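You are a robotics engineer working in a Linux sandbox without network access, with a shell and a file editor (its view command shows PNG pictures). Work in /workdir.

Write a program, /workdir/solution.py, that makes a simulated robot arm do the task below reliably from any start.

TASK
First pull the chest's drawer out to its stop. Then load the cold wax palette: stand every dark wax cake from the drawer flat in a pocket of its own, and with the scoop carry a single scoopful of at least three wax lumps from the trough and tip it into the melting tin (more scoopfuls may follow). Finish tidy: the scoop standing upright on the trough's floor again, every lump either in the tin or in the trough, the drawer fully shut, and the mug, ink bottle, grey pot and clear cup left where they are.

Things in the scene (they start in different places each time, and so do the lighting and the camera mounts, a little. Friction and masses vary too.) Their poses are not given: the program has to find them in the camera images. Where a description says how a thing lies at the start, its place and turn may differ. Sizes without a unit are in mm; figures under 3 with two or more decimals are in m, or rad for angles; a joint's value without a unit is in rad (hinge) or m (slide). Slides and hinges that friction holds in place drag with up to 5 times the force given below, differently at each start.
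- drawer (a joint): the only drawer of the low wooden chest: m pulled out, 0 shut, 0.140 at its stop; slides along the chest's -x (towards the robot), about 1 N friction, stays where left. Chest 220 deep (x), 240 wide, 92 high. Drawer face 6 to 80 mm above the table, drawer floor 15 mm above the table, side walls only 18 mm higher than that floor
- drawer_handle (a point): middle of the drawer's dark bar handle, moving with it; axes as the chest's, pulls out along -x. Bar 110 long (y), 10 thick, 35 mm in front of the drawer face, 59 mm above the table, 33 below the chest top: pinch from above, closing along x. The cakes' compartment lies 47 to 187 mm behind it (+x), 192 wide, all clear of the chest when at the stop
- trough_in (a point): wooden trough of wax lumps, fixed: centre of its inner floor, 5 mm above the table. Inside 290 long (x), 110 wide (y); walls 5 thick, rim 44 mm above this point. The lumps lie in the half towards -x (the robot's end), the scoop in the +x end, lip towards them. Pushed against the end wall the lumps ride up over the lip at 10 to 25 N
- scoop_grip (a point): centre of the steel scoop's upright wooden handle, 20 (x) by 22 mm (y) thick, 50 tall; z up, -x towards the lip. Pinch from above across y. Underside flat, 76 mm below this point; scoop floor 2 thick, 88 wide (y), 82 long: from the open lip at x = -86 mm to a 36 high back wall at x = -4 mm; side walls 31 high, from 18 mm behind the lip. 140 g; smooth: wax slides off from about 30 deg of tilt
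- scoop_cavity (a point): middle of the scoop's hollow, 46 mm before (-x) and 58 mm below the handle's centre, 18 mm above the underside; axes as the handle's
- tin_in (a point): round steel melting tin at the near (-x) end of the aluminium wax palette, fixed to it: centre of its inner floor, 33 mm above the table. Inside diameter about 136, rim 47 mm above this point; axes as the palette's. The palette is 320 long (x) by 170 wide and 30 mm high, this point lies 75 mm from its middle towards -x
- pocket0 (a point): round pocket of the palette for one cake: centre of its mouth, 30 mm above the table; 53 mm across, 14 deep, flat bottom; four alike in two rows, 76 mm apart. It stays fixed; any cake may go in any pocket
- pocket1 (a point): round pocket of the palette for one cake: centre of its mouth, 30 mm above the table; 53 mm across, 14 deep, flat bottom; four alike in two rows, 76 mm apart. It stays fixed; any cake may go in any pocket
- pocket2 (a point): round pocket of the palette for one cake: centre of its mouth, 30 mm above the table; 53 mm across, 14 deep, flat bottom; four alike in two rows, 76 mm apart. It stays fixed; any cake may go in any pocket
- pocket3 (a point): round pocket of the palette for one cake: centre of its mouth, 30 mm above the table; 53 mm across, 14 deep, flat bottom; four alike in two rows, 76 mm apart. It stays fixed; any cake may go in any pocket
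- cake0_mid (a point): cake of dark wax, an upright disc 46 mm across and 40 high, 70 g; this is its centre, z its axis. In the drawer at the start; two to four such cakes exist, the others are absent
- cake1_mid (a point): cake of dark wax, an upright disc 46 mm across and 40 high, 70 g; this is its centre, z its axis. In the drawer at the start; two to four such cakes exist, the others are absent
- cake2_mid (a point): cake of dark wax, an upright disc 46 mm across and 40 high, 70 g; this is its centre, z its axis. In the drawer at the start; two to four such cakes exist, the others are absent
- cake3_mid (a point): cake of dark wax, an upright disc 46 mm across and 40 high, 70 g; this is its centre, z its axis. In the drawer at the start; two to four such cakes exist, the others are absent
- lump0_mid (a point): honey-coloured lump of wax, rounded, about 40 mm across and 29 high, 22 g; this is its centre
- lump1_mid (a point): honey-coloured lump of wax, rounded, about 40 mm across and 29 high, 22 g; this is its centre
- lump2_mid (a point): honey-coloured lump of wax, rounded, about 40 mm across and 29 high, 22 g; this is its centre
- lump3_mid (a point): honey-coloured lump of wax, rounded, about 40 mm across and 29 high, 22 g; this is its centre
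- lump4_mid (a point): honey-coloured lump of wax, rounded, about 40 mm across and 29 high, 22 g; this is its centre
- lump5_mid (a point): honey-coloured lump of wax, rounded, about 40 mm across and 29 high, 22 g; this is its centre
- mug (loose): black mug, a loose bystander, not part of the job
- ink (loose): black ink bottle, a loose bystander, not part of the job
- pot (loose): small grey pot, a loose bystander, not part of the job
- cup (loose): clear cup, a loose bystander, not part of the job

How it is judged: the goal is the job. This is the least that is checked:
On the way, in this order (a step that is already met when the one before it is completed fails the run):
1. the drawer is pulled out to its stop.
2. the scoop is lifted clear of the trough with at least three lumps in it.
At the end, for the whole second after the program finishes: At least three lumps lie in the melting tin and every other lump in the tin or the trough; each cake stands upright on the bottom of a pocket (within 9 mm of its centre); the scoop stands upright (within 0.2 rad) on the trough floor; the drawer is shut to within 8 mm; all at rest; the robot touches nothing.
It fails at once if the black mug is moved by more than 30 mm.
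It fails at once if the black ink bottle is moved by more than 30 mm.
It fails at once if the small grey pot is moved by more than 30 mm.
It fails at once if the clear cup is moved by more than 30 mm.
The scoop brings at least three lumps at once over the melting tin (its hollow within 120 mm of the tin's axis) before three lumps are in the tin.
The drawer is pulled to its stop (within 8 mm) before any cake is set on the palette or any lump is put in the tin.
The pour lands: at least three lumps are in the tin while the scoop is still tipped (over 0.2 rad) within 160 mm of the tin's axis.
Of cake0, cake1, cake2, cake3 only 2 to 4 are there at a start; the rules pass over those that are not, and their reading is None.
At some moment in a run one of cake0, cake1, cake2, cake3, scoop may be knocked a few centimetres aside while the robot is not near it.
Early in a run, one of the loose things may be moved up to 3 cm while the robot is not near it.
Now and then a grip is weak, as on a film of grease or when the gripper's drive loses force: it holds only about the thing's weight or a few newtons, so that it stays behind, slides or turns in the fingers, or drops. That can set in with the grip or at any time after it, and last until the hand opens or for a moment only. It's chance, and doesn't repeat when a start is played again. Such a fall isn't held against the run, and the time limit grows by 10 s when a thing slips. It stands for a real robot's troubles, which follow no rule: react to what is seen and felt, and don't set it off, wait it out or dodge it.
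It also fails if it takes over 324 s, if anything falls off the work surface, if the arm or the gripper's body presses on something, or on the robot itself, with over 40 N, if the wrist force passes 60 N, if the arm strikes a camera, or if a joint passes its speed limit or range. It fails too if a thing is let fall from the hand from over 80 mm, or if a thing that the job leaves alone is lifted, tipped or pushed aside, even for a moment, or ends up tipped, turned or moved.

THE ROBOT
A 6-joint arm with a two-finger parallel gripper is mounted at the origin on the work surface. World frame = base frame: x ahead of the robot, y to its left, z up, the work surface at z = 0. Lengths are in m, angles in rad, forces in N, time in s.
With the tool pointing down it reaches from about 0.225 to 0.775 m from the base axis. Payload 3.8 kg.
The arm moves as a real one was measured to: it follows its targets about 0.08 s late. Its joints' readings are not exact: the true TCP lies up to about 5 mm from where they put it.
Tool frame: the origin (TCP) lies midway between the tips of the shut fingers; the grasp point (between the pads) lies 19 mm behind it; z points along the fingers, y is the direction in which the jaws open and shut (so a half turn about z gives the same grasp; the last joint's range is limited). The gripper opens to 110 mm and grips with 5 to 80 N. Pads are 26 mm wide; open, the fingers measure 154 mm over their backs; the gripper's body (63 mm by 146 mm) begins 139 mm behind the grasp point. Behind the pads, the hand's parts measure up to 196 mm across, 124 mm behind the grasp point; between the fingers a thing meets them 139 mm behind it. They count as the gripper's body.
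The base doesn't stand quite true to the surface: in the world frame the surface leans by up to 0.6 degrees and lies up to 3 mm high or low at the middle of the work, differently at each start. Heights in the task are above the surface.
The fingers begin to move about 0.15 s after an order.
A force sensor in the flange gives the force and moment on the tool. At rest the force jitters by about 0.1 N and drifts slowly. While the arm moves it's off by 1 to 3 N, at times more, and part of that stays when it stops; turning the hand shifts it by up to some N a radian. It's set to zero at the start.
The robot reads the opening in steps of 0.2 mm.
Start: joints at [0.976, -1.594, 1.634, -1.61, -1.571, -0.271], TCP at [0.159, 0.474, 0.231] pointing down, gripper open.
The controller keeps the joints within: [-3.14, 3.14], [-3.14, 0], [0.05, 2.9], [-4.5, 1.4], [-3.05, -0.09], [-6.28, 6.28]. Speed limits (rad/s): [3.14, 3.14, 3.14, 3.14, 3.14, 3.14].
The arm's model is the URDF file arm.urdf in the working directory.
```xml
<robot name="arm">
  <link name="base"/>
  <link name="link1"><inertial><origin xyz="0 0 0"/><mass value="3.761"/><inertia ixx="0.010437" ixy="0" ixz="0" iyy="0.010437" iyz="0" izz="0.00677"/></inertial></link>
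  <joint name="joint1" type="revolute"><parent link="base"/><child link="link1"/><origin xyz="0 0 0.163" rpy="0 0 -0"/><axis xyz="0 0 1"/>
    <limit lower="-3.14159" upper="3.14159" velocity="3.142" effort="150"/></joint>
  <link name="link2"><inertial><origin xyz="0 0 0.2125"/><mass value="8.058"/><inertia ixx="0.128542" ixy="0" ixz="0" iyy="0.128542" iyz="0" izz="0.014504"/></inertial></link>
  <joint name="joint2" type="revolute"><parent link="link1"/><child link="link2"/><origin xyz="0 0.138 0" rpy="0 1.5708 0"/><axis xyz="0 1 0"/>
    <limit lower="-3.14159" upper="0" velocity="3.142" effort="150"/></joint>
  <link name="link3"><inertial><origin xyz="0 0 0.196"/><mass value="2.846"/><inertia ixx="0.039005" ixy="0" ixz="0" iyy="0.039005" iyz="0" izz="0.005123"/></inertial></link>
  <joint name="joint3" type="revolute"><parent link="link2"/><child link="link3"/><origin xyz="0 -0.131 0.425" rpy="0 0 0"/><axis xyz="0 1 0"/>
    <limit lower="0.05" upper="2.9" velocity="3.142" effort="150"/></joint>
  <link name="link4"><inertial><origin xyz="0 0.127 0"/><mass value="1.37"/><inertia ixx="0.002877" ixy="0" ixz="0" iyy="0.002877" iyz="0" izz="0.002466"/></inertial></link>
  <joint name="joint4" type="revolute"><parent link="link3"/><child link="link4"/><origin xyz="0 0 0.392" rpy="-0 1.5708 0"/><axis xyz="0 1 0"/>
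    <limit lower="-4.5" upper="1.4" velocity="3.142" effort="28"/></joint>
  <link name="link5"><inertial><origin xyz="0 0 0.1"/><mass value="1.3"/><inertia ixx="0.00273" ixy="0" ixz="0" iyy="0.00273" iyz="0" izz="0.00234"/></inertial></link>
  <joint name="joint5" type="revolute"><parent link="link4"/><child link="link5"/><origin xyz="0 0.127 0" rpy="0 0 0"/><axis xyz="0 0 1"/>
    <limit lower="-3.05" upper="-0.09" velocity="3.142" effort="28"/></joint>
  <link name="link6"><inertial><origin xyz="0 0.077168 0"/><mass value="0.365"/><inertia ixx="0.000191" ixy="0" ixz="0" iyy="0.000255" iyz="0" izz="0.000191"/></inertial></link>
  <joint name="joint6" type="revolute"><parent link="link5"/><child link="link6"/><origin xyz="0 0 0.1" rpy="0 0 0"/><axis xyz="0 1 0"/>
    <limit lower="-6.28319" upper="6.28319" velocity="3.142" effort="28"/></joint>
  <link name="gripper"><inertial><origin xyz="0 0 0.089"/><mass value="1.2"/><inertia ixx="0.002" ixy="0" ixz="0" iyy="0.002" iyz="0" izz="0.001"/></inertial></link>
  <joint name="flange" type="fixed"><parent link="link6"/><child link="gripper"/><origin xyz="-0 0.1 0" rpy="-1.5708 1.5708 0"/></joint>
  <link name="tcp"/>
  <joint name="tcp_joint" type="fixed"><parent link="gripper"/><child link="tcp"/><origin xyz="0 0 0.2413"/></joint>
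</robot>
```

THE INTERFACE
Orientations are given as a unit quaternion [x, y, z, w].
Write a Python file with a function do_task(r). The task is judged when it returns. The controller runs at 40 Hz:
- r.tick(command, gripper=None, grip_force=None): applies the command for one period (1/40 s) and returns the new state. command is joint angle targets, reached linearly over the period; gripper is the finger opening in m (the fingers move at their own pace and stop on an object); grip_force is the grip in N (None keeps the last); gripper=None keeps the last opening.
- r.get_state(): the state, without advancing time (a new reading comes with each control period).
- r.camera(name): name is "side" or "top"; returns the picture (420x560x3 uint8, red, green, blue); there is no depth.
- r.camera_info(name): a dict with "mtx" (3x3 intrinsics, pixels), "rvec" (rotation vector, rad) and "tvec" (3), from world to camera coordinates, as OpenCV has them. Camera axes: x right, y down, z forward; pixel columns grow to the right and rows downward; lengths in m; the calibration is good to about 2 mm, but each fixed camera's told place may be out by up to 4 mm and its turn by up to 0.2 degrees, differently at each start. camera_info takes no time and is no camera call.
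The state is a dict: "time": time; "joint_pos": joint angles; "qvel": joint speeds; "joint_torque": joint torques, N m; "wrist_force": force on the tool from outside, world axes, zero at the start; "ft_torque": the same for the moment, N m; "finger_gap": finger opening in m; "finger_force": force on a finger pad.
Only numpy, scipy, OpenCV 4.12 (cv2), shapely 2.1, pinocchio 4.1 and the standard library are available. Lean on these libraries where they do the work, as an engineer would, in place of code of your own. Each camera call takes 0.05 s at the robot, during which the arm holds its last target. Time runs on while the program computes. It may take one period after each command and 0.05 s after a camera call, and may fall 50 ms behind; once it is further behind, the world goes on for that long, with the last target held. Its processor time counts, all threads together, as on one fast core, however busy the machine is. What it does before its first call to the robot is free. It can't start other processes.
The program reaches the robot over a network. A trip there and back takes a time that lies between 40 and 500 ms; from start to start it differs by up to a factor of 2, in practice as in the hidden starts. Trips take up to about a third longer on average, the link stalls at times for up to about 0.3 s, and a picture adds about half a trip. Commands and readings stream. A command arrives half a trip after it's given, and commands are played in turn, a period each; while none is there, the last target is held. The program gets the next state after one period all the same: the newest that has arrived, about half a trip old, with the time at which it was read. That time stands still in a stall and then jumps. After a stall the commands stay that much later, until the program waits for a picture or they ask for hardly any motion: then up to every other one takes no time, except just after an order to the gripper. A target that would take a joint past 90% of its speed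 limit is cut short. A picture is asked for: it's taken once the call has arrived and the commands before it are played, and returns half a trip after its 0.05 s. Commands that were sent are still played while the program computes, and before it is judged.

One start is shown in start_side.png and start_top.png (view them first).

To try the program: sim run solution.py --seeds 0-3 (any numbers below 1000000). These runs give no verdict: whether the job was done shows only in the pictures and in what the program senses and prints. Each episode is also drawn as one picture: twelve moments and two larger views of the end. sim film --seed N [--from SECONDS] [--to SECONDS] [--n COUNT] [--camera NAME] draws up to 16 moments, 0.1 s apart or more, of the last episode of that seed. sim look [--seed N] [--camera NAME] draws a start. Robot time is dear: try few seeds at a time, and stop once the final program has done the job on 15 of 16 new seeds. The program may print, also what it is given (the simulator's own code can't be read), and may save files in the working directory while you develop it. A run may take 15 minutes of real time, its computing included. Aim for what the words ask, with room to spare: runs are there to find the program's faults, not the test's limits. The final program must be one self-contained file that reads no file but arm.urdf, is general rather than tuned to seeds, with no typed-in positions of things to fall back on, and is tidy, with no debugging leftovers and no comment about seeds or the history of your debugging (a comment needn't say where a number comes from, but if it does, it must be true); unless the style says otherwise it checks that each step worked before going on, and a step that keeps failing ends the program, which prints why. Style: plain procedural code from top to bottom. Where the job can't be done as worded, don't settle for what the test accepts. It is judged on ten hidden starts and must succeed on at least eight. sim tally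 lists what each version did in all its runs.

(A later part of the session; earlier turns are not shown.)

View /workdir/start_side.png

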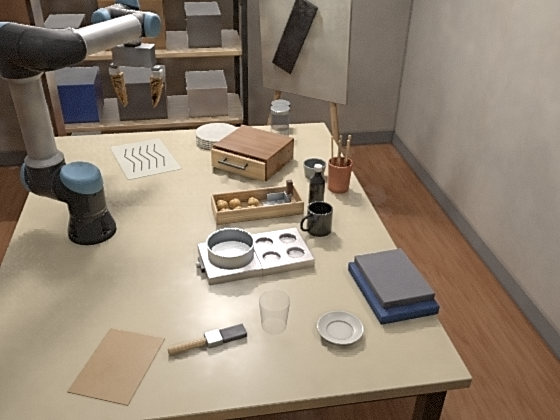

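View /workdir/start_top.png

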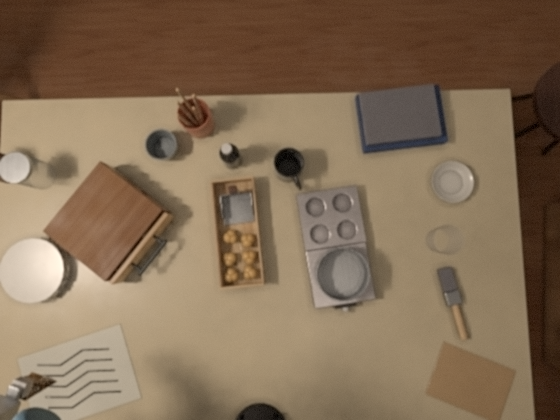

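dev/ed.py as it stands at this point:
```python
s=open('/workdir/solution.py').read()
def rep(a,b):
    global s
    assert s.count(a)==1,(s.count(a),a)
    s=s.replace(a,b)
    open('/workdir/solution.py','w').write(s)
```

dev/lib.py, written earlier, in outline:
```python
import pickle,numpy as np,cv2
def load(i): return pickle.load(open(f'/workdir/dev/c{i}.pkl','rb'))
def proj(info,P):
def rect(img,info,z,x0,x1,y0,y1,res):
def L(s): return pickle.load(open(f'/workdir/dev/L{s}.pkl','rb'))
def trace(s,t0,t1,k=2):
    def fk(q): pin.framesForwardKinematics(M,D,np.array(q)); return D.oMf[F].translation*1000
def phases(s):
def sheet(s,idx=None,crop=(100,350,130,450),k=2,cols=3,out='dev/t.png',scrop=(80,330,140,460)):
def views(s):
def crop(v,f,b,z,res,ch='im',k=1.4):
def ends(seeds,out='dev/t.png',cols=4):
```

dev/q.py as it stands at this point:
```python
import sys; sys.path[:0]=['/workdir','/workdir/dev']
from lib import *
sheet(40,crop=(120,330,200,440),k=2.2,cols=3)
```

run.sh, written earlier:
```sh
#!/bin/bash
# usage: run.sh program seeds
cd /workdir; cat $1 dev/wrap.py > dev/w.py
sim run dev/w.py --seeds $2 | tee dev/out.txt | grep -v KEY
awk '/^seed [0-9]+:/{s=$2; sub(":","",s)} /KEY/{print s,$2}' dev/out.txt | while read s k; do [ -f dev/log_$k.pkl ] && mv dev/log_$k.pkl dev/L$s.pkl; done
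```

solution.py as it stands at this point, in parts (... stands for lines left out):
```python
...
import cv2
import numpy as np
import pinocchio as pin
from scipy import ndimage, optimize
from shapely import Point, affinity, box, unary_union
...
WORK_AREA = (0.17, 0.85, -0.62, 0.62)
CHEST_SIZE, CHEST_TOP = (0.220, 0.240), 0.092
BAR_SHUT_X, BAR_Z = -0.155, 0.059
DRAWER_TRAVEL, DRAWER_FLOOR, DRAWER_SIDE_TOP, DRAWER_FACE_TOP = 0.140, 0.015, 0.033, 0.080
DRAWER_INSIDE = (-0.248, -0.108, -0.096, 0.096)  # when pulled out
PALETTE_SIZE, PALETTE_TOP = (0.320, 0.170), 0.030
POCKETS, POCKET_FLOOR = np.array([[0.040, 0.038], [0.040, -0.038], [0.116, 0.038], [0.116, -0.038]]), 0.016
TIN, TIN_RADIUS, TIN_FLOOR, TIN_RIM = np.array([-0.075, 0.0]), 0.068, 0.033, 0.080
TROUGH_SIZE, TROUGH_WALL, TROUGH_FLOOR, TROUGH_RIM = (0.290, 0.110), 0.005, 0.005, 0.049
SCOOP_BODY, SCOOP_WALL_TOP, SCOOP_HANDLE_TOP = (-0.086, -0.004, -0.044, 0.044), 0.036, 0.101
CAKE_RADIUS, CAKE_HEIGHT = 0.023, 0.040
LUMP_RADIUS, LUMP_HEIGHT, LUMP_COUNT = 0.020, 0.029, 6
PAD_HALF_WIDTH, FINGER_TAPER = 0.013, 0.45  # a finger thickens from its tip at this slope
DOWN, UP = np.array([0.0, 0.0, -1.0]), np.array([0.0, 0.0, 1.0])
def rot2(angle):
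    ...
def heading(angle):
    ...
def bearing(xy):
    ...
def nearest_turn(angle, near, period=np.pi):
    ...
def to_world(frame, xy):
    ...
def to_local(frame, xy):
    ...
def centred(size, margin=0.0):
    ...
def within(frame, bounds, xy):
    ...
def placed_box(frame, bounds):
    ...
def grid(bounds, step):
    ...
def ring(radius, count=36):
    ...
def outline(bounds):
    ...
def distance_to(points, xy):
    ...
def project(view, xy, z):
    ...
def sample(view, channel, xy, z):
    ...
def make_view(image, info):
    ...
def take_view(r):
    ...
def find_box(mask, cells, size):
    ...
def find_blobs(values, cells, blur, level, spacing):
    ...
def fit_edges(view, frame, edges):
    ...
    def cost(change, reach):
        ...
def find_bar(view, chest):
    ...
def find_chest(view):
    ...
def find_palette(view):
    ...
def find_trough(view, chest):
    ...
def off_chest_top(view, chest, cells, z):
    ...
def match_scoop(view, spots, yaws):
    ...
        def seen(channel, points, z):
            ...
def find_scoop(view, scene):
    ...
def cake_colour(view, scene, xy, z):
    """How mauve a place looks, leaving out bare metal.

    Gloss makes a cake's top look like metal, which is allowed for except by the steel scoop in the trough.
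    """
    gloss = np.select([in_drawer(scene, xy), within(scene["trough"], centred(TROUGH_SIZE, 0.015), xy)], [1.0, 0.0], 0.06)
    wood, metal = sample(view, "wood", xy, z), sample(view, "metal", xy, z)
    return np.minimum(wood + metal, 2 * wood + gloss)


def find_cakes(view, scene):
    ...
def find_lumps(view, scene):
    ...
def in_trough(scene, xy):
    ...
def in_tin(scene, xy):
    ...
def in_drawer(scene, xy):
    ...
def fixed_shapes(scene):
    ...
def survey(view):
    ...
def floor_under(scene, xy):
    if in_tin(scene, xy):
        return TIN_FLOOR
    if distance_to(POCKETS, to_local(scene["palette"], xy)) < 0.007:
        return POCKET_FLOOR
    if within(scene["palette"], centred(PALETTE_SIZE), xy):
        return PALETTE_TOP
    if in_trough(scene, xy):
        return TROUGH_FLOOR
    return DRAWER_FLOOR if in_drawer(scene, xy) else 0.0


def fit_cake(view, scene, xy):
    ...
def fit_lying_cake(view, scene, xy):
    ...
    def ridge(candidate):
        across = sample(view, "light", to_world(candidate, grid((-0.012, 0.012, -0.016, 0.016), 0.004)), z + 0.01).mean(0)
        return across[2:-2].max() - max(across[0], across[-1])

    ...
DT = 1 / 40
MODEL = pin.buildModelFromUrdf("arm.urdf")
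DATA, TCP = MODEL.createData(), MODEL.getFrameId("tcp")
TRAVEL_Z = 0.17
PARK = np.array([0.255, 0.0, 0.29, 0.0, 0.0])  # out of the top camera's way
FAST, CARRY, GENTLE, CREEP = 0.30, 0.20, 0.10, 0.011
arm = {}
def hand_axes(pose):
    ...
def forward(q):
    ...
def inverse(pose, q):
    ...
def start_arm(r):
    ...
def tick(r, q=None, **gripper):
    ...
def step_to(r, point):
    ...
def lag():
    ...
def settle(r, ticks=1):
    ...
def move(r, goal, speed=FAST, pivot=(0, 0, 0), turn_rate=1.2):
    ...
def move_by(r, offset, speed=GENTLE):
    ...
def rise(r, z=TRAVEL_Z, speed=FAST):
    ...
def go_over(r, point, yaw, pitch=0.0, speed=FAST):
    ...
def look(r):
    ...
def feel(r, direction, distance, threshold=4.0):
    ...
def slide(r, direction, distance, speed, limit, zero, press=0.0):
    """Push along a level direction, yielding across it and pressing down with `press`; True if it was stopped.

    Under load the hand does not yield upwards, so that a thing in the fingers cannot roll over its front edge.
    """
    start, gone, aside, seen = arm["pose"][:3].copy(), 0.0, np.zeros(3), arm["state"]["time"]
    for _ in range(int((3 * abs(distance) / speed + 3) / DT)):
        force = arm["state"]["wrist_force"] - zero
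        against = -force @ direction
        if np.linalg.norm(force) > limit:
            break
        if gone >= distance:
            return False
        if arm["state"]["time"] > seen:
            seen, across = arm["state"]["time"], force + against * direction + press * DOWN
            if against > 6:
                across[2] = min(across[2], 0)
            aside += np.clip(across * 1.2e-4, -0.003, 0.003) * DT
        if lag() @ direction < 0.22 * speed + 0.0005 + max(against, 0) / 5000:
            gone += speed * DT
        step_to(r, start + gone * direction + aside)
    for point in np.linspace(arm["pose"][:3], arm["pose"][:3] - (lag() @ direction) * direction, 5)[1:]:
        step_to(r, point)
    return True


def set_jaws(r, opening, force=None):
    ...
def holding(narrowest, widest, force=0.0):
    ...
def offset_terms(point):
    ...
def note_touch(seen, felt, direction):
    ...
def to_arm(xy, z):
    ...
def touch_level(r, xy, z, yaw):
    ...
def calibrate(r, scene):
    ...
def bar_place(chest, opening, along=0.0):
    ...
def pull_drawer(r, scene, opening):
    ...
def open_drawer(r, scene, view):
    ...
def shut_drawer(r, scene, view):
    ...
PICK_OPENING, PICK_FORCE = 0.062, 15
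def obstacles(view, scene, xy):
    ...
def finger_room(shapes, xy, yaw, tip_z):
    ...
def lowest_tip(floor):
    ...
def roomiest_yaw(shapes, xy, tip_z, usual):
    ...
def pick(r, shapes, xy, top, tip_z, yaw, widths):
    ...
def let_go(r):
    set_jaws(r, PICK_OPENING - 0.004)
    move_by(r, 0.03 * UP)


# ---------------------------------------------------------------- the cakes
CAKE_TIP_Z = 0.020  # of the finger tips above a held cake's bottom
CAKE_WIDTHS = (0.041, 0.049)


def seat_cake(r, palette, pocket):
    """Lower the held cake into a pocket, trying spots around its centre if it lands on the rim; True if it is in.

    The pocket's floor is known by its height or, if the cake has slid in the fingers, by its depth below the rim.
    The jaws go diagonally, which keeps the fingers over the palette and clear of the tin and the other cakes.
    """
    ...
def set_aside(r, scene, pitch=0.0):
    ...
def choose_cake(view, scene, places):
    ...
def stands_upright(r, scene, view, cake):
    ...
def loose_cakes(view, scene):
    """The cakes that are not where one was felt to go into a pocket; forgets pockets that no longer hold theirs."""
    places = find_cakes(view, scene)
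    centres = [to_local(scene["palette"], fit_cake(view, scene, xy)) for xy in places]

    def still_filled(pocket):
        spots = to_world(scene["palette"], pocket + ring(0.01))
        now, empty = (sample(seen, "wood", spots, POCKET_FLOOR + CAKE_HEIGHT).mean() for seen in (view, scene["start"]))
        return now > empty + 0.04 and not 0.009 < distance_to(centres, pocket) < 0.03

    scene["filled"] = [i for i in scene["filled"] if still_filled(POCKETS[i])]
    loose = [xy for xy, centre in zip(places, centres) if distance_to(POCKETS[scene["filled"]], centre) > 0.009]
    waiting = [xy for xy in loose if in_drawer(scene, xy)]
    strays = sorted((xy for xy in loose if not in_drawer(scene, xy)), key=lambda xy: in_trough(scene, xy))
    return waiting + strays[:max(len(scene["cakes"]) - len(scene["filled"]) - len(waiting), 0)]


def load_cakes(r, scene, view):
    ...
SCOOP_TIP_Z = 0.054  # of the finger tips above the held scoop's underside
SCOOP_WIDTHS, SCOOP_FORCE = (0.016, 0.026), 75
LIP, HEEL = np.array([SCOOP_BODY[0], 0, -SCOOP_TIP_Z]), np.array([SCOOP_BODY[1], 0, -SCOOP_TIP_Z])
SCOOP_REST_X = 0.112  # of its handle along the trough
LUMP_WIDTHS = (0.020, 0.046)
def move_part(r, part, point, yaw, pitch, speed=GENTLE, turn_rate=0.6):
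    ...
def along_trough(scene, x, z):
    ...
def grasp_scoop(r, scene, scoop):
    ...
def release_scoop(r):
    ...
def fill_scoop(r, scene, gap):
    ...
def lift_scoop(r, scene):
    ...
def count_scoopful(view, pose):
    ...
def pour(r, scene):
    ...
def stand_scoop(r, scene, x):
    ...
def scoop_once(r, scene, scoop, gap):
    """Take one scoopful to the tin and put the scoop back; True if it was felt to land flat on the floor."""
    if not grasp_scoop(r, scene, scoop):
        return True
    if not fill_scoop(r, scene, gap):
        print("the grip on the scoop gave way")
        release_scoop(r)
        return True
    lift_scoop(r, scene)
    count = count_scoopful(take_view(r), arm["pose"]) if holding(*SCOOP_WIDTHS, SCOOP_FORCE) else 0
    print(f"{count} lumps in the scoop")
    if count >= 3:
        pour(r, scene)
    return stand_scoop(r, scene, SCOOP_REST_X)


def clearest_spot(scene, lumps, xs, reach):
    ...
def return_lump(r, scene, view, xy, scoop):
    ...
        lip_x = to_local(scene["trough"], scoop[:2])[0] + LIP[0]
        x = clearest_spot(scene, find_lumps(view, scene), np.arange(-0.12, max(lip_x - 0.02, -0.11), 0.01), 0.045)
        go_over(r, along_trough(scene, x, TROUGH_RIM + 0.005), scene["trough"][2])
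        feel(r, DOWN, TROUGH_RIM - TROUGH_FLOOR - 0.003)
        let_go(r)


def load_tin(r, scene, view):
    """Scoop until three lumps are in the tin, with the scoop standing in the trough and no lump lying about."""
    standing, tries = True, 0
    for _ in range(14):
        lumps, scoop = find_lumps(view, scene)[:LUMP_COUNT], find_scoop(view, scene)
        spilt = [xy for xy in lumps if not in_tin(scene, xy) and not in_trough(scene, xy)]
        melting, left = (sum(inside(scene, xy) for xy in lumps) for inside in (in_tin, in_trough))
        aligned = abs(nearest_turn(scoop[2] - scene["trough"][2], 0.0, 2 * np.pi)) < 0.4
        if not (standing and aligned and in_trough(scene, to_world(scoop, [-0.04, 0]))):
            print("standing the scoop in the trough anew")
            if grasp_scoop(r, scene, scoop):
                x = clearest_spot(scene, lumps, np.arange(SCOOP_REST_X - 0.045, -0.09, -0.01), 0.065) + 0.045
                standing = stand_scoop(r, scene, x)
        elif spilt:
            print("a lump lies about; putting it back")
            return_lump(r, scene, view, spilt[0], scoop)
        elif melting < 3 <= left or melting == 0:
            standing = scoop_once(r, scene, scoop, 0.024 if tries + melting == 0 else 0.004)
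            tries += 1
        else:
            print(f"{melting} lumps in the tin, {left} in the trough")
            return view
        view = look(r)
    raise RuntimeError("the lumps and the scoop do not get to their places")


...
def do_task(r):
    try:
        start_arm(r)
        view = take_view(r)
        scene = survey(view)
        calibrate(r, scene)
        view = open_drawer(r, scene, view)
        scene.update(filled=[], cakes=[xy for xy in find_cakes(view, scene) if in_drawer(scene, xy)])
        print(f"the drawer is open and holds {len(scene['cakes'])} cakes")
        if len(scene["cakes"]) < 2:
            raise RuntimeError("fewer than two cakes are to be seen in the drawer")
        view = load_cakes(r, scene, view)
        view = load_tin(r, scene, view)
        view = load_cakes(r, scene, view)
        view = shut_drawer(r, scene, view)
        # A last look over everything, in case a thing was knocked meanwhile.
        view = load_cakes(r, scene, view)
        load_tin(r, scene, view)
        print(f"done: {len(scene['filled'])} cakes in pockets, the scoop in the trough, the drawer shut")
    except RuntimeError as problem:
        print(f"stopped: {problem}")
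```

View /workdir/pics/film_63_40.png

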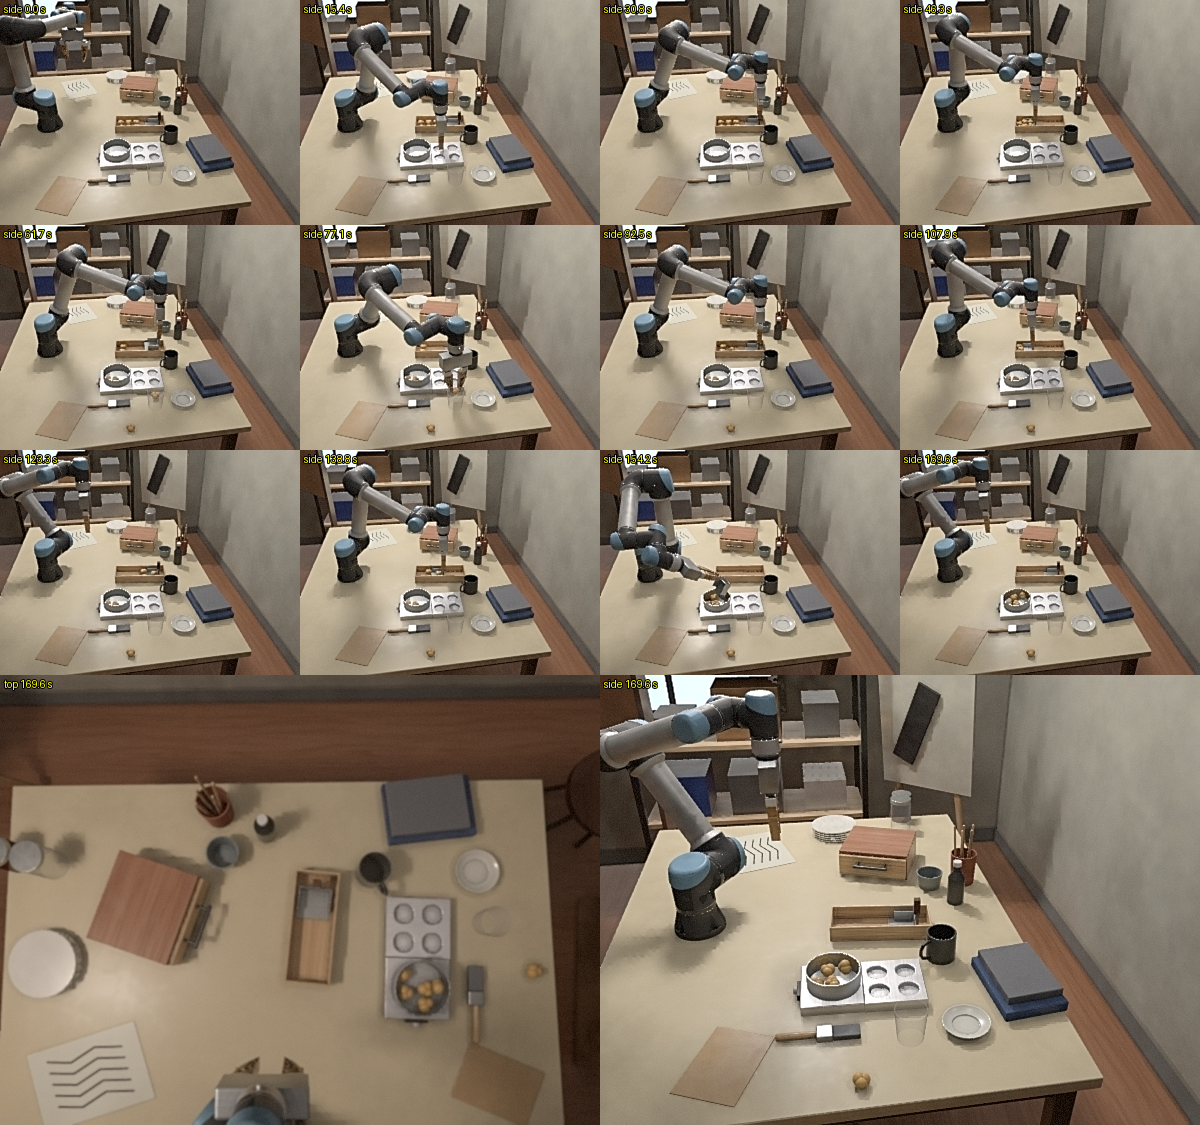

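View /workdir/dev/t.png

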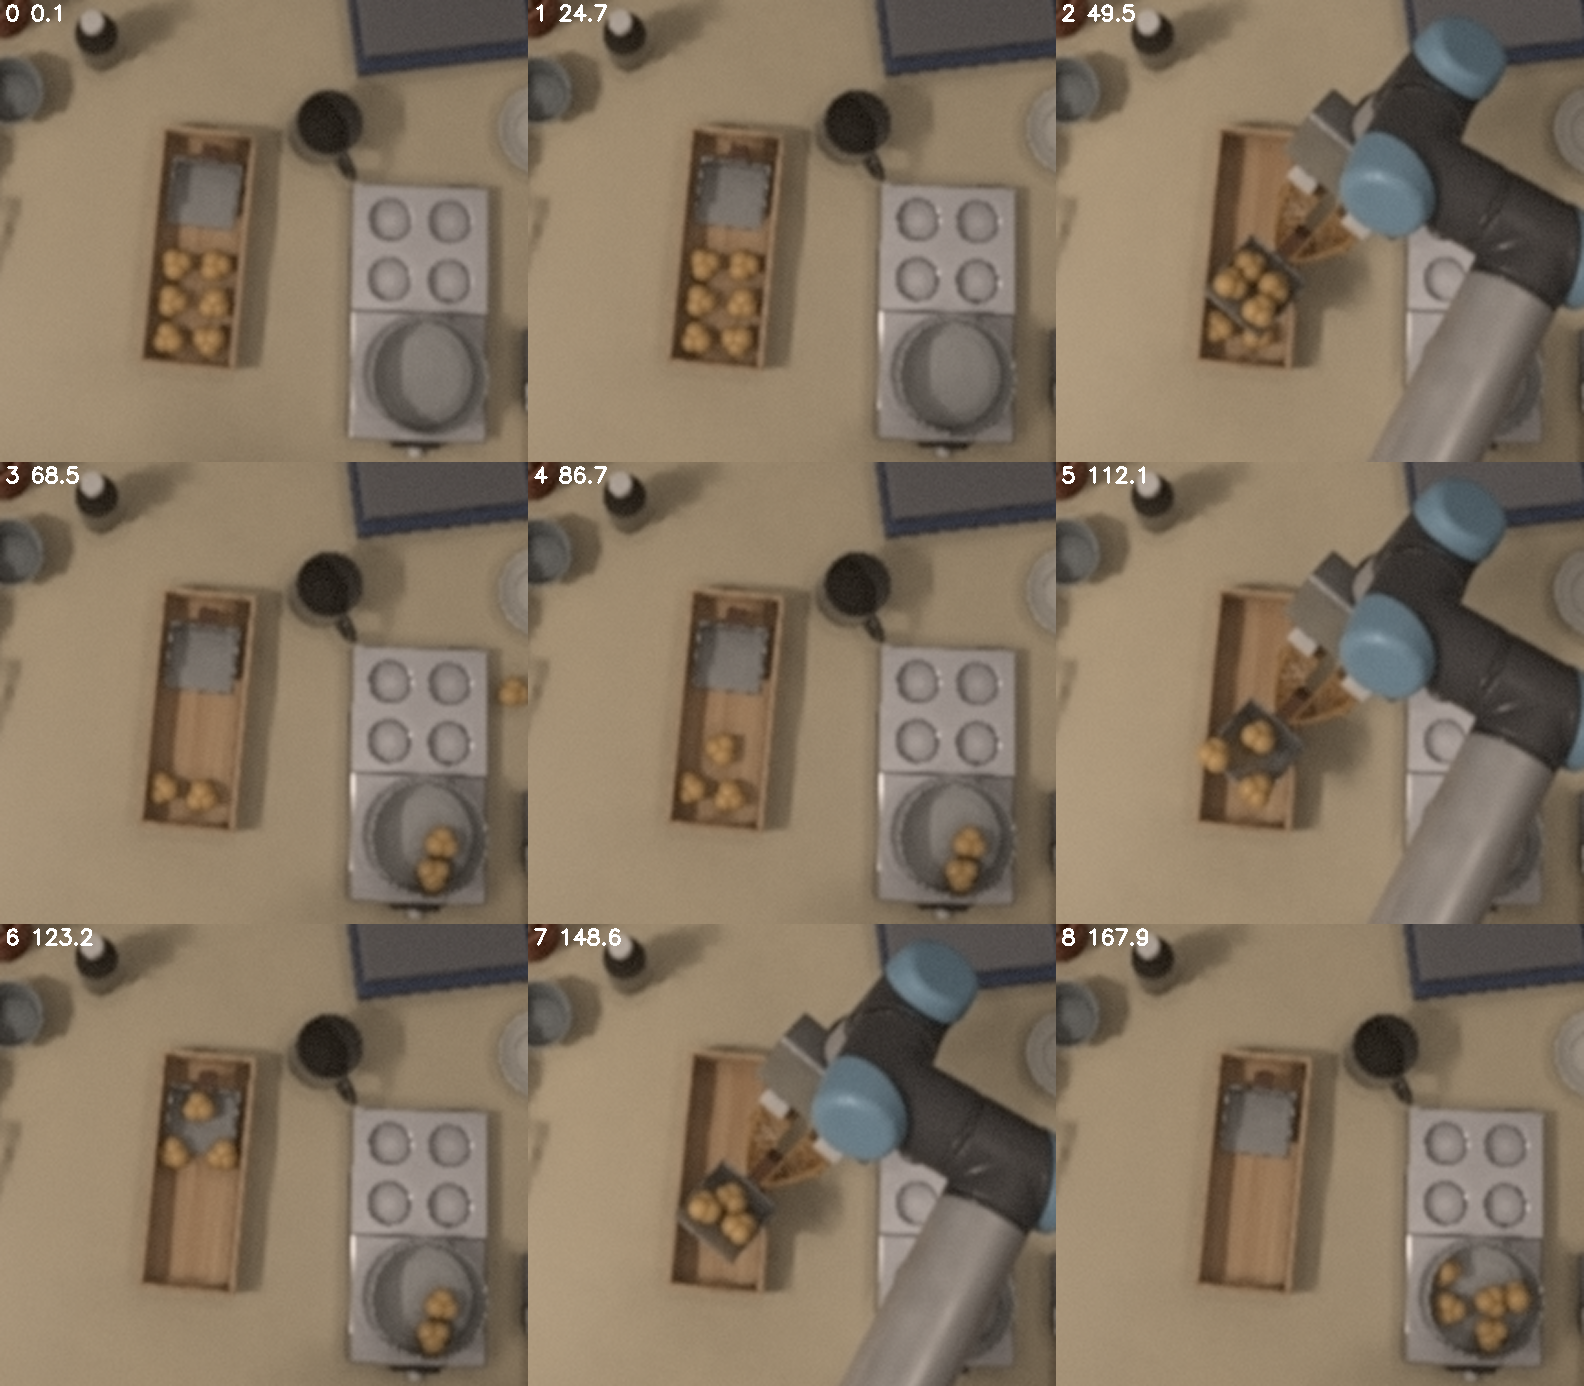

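```bash
cd /workdir && cat > dev/p.py <<'E'
from ed import rep
rep('''def load_tin(r, scene, view):''','''def sort_lumps(view, scene):
    """The places of the lumps in the tin, in the trough and elsewhere."""
    lumps = find_lumps(view, scene)[:LUMP_COUNT]
    return ([xy for xy in lumps if in_tin(scene, xy)], [xy for xy in lumps if in_trough(scene, xy)],
            [xy for xy in lumps if not in_tin(scene, xy) and not in_trough(scene, xy)])


def load_tin(r, scene, view):''')
rep('''        lumps, scoop = find_lumps(view, scene)[:LUMP_COUNT], find_scoop(view, scene)
        spilt = [xy for xy in lumps if not in_tin(scene, xy) and not in_trough(scene, xy)]
        melting, left = (sum(inside(scene, xy) for xy in lumps) for inside in (in_tin, in_trough))
''','''        melting, left, spilt = sort_lumps(view, scene)
        scoop = find_scoop(view, scene)
''')
rep("clearest_spot(scene, lumps, np.arange(SCOOP_REST_X","clearest_spot(scene, left, np.arange(SCOOP_REST_X")
rep('''        elif melting < 3 <= left or melting == 0:
            standing = scoop_once(r, scene, scoop, 0.024 if tries + melting == 0 else 0.004)
            tries += 1
        else:
            print(f"{melting} lumps in the tin, {left} in the trough")
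            return view
''','''        elif len(melting) < 3 <= len(left) or not melting:
            standing = scoop_once(r, scene, scoop, 0.004 if tries or melting else 0.024)
            tries += 1
        else:
            return view
''')
rep('''        load_tin(r, scene, view)
        print(f"done: {len(scene['filled'])} cakes in pockets, the scoop in the trough, the drawer shut")
''','''        view = load_tin(r, scene, view)
        melting, left, _ = sort_lumps(view, scene)
        lumps = f"{len(melting)} lumps in the tin and {len(left)} in the trough"
        if len(melting) < 3 or len(melting) + len(left) < LUMP_COUNT:
            raise RuntimeError(f"the camera shows only {lumps}")
        print(f"done: {len(scene['filled'])} cakes in pockets, {lumps}, the scoop put back, the drawer shut")
''')
rep('''    gloss = np.select([in_drawer(scene, xy), within(scene["trough"], centred(TROUGH_SIZE, 0.015), xy)], [1.0, 0.0], 0.06)
''','''    by_trough = within(scene["trough"], centred(TROUGH_SIZE, 0.015), xy)
    gloss = np.select([in_drawer(scene, xy), by_trough], [1.0, 0.0], 0.06)
''')
rep('''        across = sample(view, "light", to_world(candidate, grid((-0.012, 0.012, -0.016, 0.016), 0.004)), z + 0.01).mean(0)
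''','''        cells = to_world(candidate, grid((-0.012, 0.012, -0.016, 0.016), 0.004))
        across = sample(view, "light", cells, z + 0.01).mean(0)
''')
rep('''    """Take one scoopful to the tin and put the scoop back; True if it was felt to land flat on the floor."""''',
'''    """Take one scoopful to the tin and put the scoop back; False if it was lifted and not felt to land flat."""''')
E
python dev/p.py; awk 'length>120{print FILENAME":"FNR": "length}' solution.py; python - <<'E'
import ast,re
s=open('/workdir/solution.py').read(); t=ast.parse(s)
names=[n.id for n in ast.walk(t) if isinstance(n,ast.Name) and isinstance(n.ctx,ast.Load)]
for n in t.body:
    if isinstance(n,ast.FunctionDef):
        if n.name not in names: print('unused fn',n.name)
        loc={x.id for x in ast.walk(n) if isinstance(x,ast.Name) and isinstance(x.ctx,ast.Store)}|{a.arg for a in n.args.args}
        use={x.id for x in ast.walk(n) if isinstance(x,ast.Name) and isinstance(x.ctx,ast.Load)}
        if loc-use-{'_'}: print(n.name,loc-use)
    if isinstance(n,ast.Assign):
        for x in ast.walk(n.targets[0]):
            if isinstance(x,ast.Name) and x.id not in names: print('unused',x.id)
E
grep -n "abs(distance)" solution.py
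```

```text
unused fn do_task
524:    for _ in range(int((3 * abs(distance) / speed + 3) / DT)):
```

```bash
cd /workdir && md5sum solution.py && time sim run solution.py --seeds 100-103; sim tally | tail -2
```

```text
ca2a50b1365cb954fb72269a26c1b09a  solution.py
seed 100: ran (123.85 s, 1.19 s of it while the program computed)
  peaks (forces smoothed over 0.04 s; joint_speed as a share of its limit): {'wrist_N': 26.66, 'joint_speed': 0.63}
  printed:
    the drawer is open and holds 2 cakes
    4 lumps in the scoop
    done: 2 cakes in pockets, 4 lumps in the tin and 2 in the trough, the scoop put back, the drawer shut
seed 101: ran (188.92 s, 2.42 s of it while the program computed)
  peaks (forces smoothed over 0.04 s; joint_speed as a share of its limit): {'wrist_N': 32.59, 'joint_speed': 0.7}
  printed:
    the drawer is open and holds 4 cakes
    no firm grip
    no firm grip
    no firm grip on the scoop
    4 lumps in the scoop
    done: 4 cakes in pockets, 4 lumps in the tin and 2 in the trough, the scoop put back, the drawer shut
seed 102: ran (165.24 s, 1.94 s of it while the program computed)
  peaks (forces smoothed over 0.04 s; joint_speed as a share of its limit): {'wrist_N': 30.41, 'joint_speed': 0.67}
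  printed:
    the drawer is open and holds 4 cakes
    4 lumps in the scoop
    done: 4 cakes in pockets, 4 lumps in the tin and 2 in the trough, the scoop put back, the drawer shut
seed 103: ran (154.87 s, 1.73 s of it while the program computed)
  peaks (forces smoothed over 0.04 s; joint_speed as a share of its limit): {'wrist_N': 26.6, 'joint_speed': 0.57}
  printed:
    the drawer is open and holds 3 cakes
    no firm grip
    4 lumps in the scoop
    done: 3 cakes in pockets, 4 lumps in the tin and 2 in the trough, the scoop put back, the drawer shut
seed 100 drawn, picture: /workdir/pics/film_67_100.png
seed 101 drawn, picture: /workdir/pics/film_67_101.png
seed 102 drawn, picture: /workdir/pics/film_67_102.png
seed 103 drawn, picture: /workdir/pics/film_67_103.png
4 run
version 24, dev/w.py: 1 runs, on seeds 40; peak wrist force 34 N, highest fall 62 mm, largest shift of a thing to be left alone 0 mm
version 25, solution.py as it stands: 4 runs, on seeds 100-103; peak wrist force 33 N, highest fall 50 mm, largest shift of a thing to be left alone 0 mm

real	2m29.414s
user	0m0.028s
sys	0m0.004s
```

```bash
cd /workdir && cat > dev/e.py <<'E'
import sys,glob,cv2,numpy as np,os
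o=[]
for s in sys.argv[1:]:
    f=max(glob.glob(f'/workdir/pics/film_*_{s}.png'),key=os.path.getmtime); im=cv2.imread(f)[675:]
    a=np.hstack([im[100:370,30:480],im[100:370,750:1130]]); a=cv2.resize(a,None,fx=1.15,fy=1.15,interpolation=cv2.INTER_CUBIC); cv2.putText(a,s,(5,20),0,0.7,(255,255,255),2); o.append(a)
cv2.imwrite('/workdir/dev/t.png',np.vstack([np.hstack(o[i:i+2]) for i in range(0,len(o),2)]))
E
sim run solution.py --seeds 104-107; python dev/e.py 100 101 102 103 104 105 106 107; sim tally | tail -1
```

View /workdir/dev/t.png

```text
seed 104: ran (236.06 s, 2.26 s of it while the program computed)
  peaks (forces smoothed over 0.04 s; joint_speed as a share of its limit): {'wrist_N': 30.5, 'joint_speed': 0.7}
  printed:
    the drawer is open and holds 3 cakes
    a cake has toppled; standing it up
    a cake has toppled; standing it up
    4 lumps in the scoop
    done: 3 cakes in pockets, 4 lumps in the tin and 2 in the trough, the scoop put back, the drawer shut
seed 105: ran (133.79 s, 1.29 s of it while the program computed)
  peaks (forces smoothed over 0.04 s; joint_speed as a share of its limit): {'wrist_N': 38.11, 'joint_speed': 0.7}
  printed:
    the drawer is open and holds 2 cakes
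    no firm grip on the scoop
    4 lumps in the scoop
    done: 2 cakes in pockets, 4 lumps in the tin and 2 in the trough, the scoop put back, the drawer shut
seed 106: ran (164.98 s, 2.02 s of it while the program computed)
  peaks (forces smoothed over 0.04 s; joint_speed as a share of its limit): {'wrist_N': 31.75, 'joint_speed': 0.59}
  printed:
    the drawer is open and holds 4 cakes
    4 lumps in the scoop
    done: 4 cakes in pockets, 4 lumps in the tin and 2 in the trough, the scoop put back, the drawer shut
seed 107: ran (139.55 s, 1.49 s of it while the program computed)
  peaks (forces smoothed over 0.04 s; joint_speed as a share of its limit): {'wrist_N': 33.12, 'joint_speed': 0.69}
  printed:
    the drawer is open and holds 3 cakes
    4 lumps in the scoop
    done: 3 cakes in pockets, 4 lumps in the tin and 2 in the trough, the scoop put back, the drawer shut
seed 104 drawn, picture: /workdir/pics/film_71_104.png
seed 105 drawn, picture: /workdir/pics/film_71_105.png
seed 106 drawn, picture: /workdir/pics/film_71_106.png
seed 107 drawn, picture: /workdir/pics/film_71_107.png
4 run
version 25, solution.py as it stands: 8 runs, on seeds 100-107; peak wrist force 38 N, highest fall 55 mm, largest shift of a thing to be left alone 0 mm
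```

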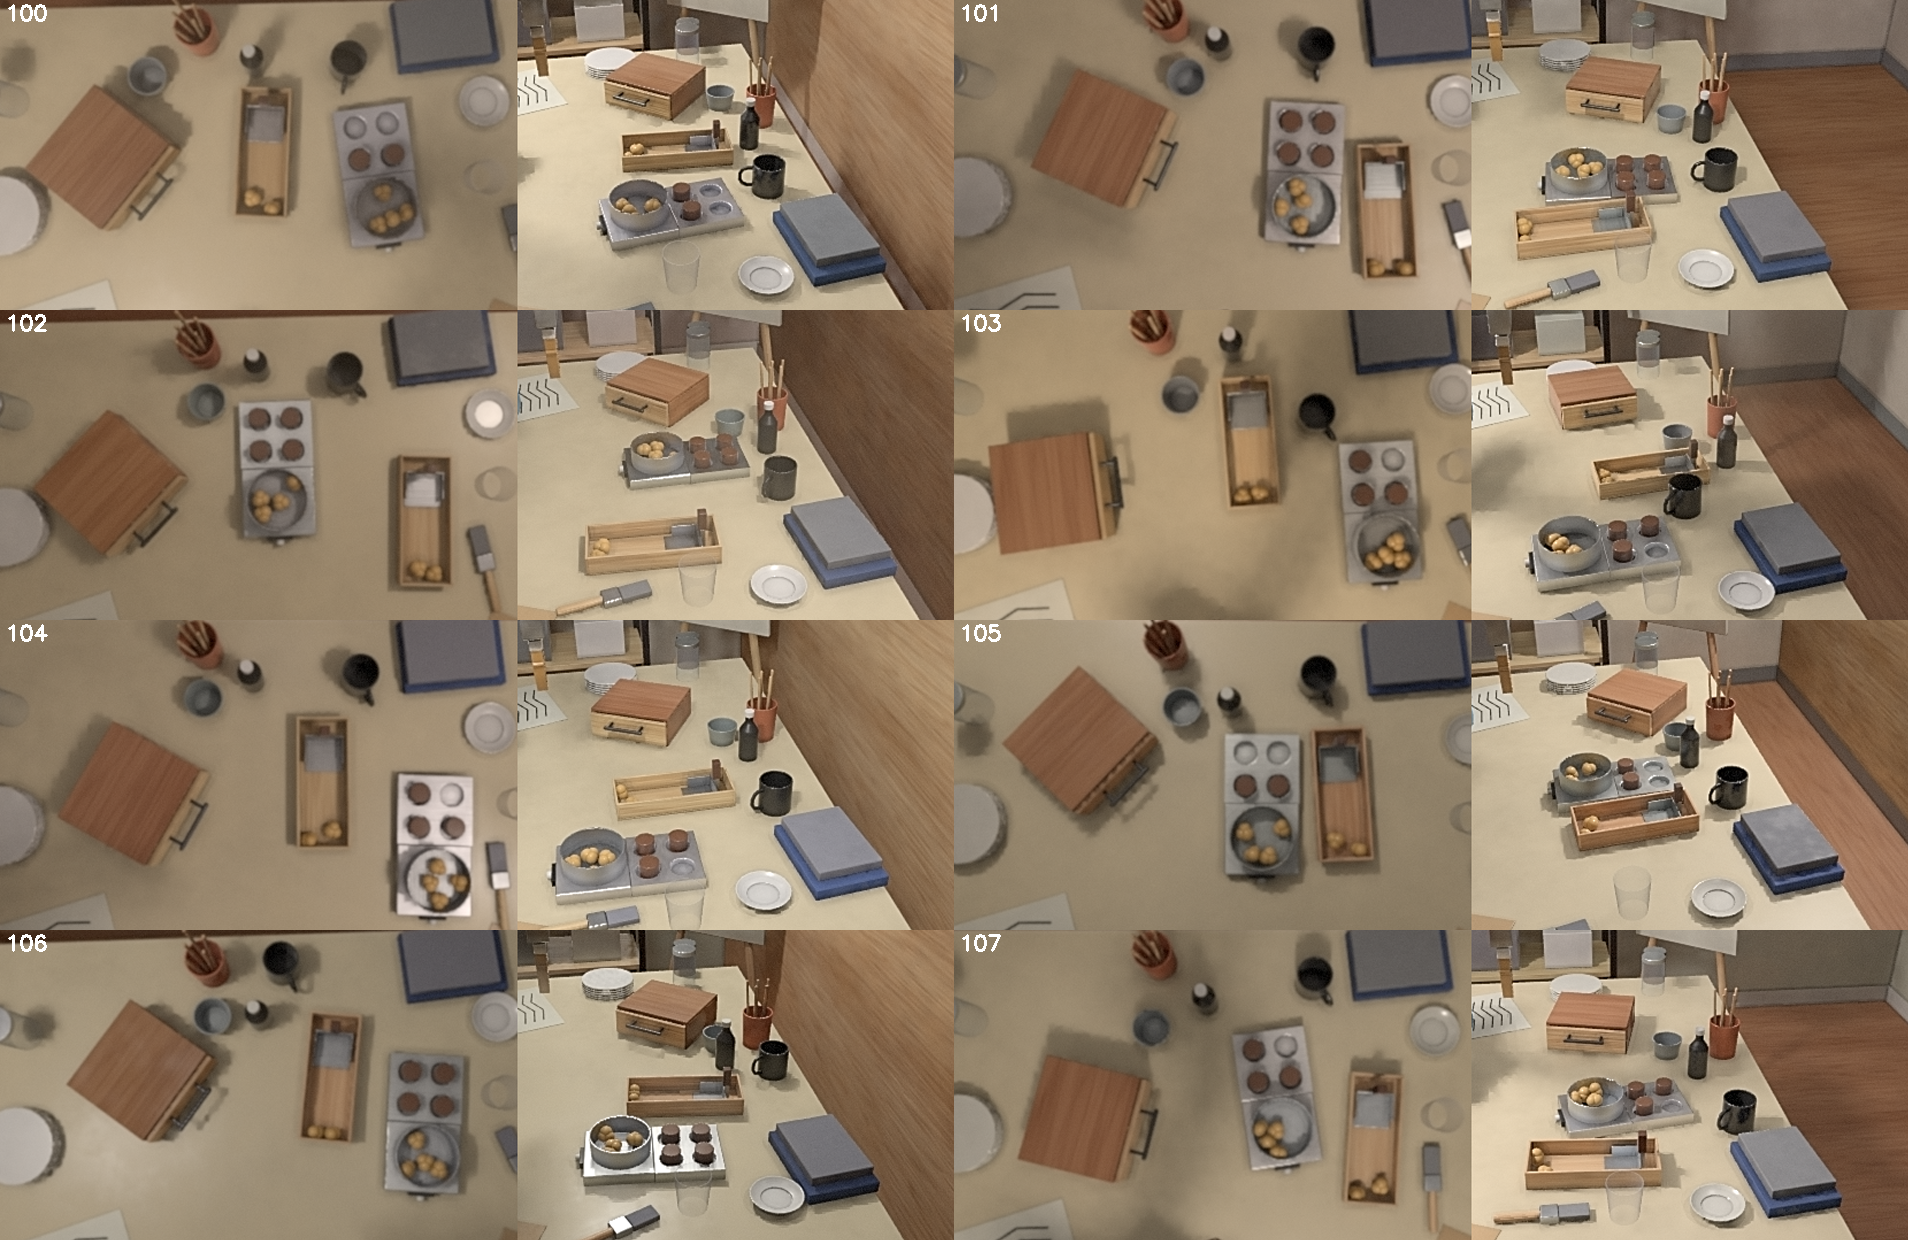

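```bash
cd /workdir && sim film --seed 104 --from 40 --to 185 --n 16 --camera top
```

View /workdir/pics/film_71_104.png

```text
picture: /workdir/pics/part_6_104.png
```

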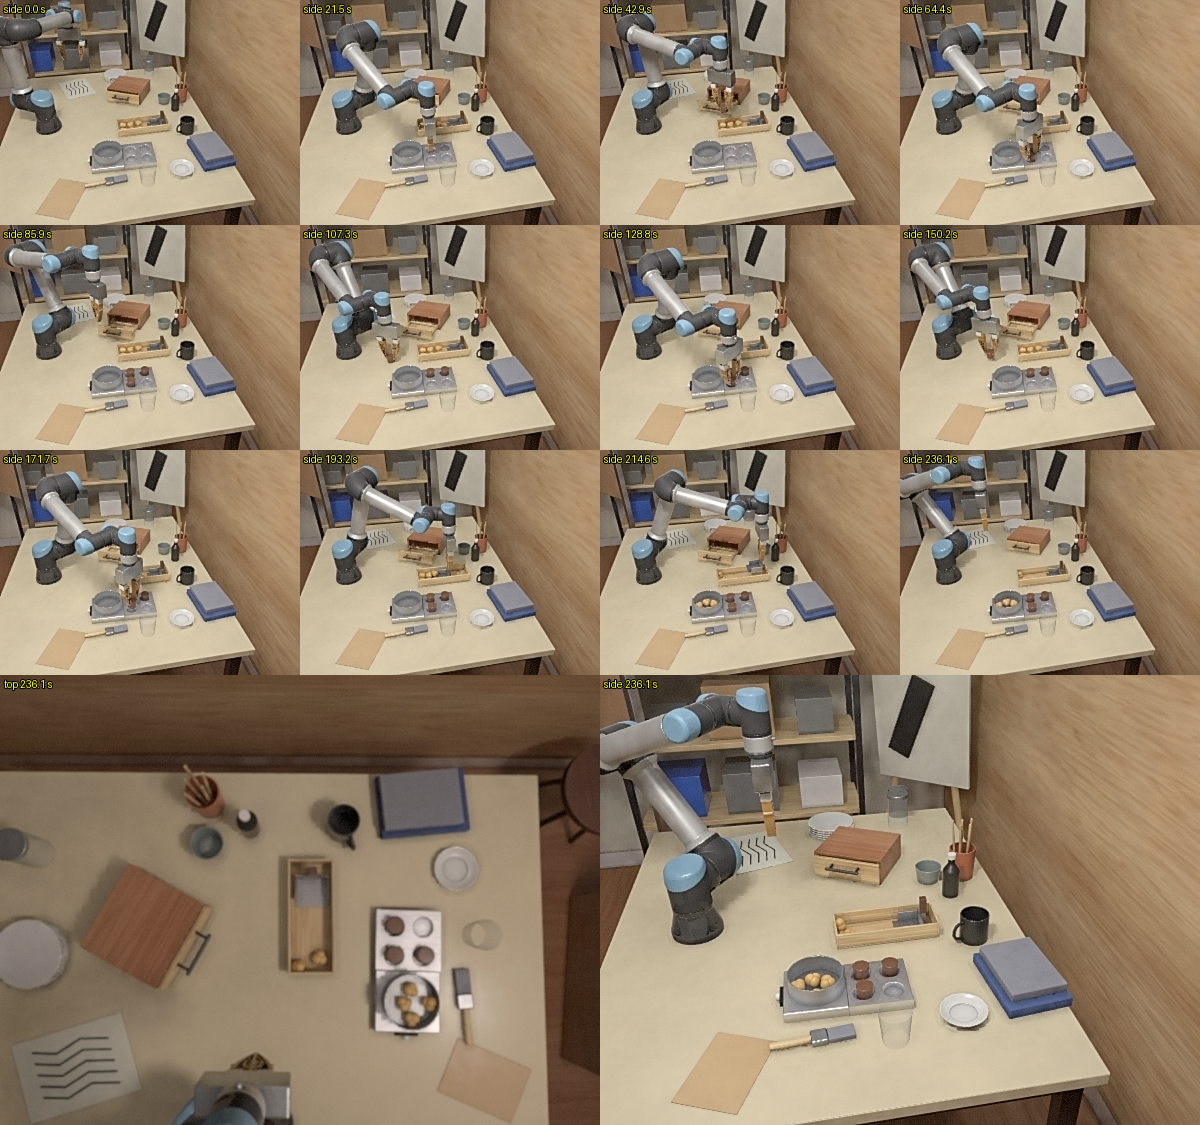

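```bash
cd /workdir && dev/run.sh solution.py 104; cat > dev/q.py <<'E'
import sys; sys.path[:0]=['/workdir','/workdir/dev']
from lib import *
import solution as S
np.set_printoptions(precision=1,suppress=True)
vs=[v for v in views(104) if v['park']]; sc=S.survey(vs[0]); P=sc['palette']; o=[]
for v in vs:
    pl=S.find_cakes(v,sc)
    print(round(v['t']),[ (S.to_local(P,p)*1000,S.to_local(P,S.fit_cake(v,sc,p))*1000) for p in pl if S.within(P,S.centred(S.PALETTE_SIZE),p)])
v=vs[4]
b=(-0.01,0.17,-0.1,0.1)
o=[crop(v,P,b,0.056,0.0005,k=1.0)]+[crop(v,P,b,0.056,0.0005,ch,k) for ch,k in (('red',800),('wood',800),('light',120))]
cv2.imwrite('dev/t.png',np.hstack(o)[...,::-1])
E
python dev/q.py
```

View /workdir/dev/t.png

```text
seed 104: ran (144.03 s, 1.62 s of it while the program computed)
  peaks (forces smoothed over 0.04 s; joint_speed as a share of its limit): {'wrist_N': 33.26, 'joint_speed': 0.59}
  printed:
    the drawer is open and holds 3 cakes
    4 lumps in the scoop
    done: 3 cakes in pockets, 4 lumps in the tin and 2 in the trough, the scoop put back, the drawer shut
seed 104 drawn, picture: /workdir/pics/film_72_104.png
1 run
0 []
34 []
50 [(array([42. , 40.9]), array([39. , 38.8]))]
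68 [(array([42. , 40.9]), array([39. , 38.8])), (array([ 39.1, -31.2]), array([ 37.6, -35.2]))]
84 [(array([118.,  42.]), array([115.5,  38.5])), (array([42. , 40.9]), array([39.5, 38.8])), (array([ 39.1, -31.2]), array([ 37.1, -35.2]))]
132 [(array([118.,  42.]), array([115.5,  38.5])), (array([42. , 40.9]), array([40. , 38.3])), (array([ 39.1, -31.2]), array([ 37.1, -35.2]))]
142 [(array([118.,  42.]), array([115.5,  38.5])), (array([42. , 40.9]), array([39. , 38.8])), (array([ 39.1, -31.2]), array([ 37.1, -34.7]))]
```

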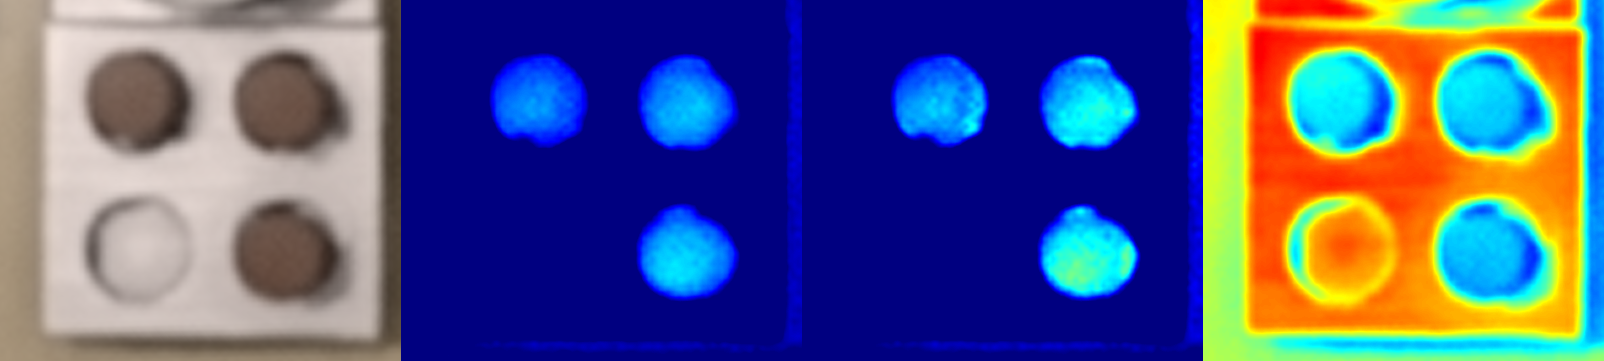

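```bash
cd /workdir && cat > dev/p.py <<'E'
from ed import rep
rep('to_local(scene["palette"], xy)) < 0.007:','to_local(scene["palette"], xy)) < 0.013:')
E
python dev/p.py; cat > dev/q.py <<'E'
import sys; sys.path[:0]=['/workdir','/workdir/dev']
from lib import *
import solution as S
np.set_printoptions(precision=1,suppress=True)
for s in [0,5,6,7,8,13,20,30,31,32,33,34,35,36,37,104]:
    try: vs=[v for v in views(s) if v['park']]
    except Exception as e: continue
    sc=S.survey(vs[0]); P=sc['palette']; a=[]
    for v in vs:
        a+=[(S.distance_to(S.POCKETS,S.to_local(P,p)),S.distance_to(S.POCKETS,S.to_local(P,S.fit_cake(v,sc,p)))) for p in S.find_cakes(v,sc) if S.within(P,S.centred(S.PALETTE_SIZE),p)]
    if a: a=np.array(a)*1000; print(s,len(a),np.sort(a[:,0])[-4:],np.sort(a[:,1])[-4:])
E
python dev/q.py
```

```text
0 14 [4.7 4.7 4.8 4.8] [2.9 3.9 3.9 3.9]
5 4 [1.7 1.7 3.6 3.6] [1.4 1.7 1.7 1.9]
6 6 [2.6 2.6 4.8 4.8] [5.2 6.3 6.6 7. ]
7 14 [ 4.6  4.6 27.8 27.8] [ 6.4  6.4 27.8 27.8]
8 20 [5.8 5.8 6.  7.4] [4.6 4.6 4.7 5. ]
20 9 [1.7 3.5 3.5 3.5] [2.7 2.8 3.1 3.1]
30 18 [4.8 4.9 4.9 6.4] [2.2 2.3 2.8 3.3]
31 18 [3.6 3.6 3.6 3.6] [4.5 4.5 4.5 4.5]
33 18 [4.2 4.2 4.2 4.2] [5.3 5.6 5.6 5.6]
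34 18 [3.4 3.5 3.5 3.5] [2.1 2.1 2.3 2.3]
35 18 [3.7 4.3 4.3 4.3] [2.5 2.7 2.7 3.5]
36 7 [1.7 5.  5.  5. ] [3.7 3.8 3.8 4.1]
37 18 [3. 3. 3. 3.] [3.2 3.2 3.5 3.9]
104 12 [6.9 6.9 6.9 6.9] [3.7 4.  4.  4.4]
```

```bash
cd /workdir && cat > dev/p.py <<'E'
from ed import rep
rep('not 0.009 < distance_to(centres, pocket) < 0.03','not SEATED_REACH < distance_to(centres, pocket) < 0.03')
rep('distance_to(POCKETS[scene["filled"]], centre) > 0.009]','distance_to(POCKETS[scene["filled"]], centre) > SEATED_REACH]')
rep('CAKE_WIDTHS = (0.041, 0.049)\n','CAKE_WIDTHS = (0.041, 0.049)\nSEATED_REACH = 0.011  # how far from its pocket\'s centre a seated cake may seem to be\n')
E
python dev/p.py; awk 'length>120{print FNR": "length}' solution.py; dev/run.sh solution.py 101
```

```text
seed 101: ran (204.07 s, 2.15 s of it while the program computed)
  peaks (forces smoothed over 0.04 s; joint_speed as a share of its limit): {'wrist_N': 35.62, 'joint_speed': 0.7}
  printed:
    the drawer is open and holds 4 cakes
    2 lumps in the scoop
    4 lumps in the scoop
    done: 4 cakes in pockets, 5 lumps in the tin and 1 in the trough, the scoop put back, the drawer shut
seed 101 drawn, picture: /workdir/pics/film_73_101.png
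1 run
```

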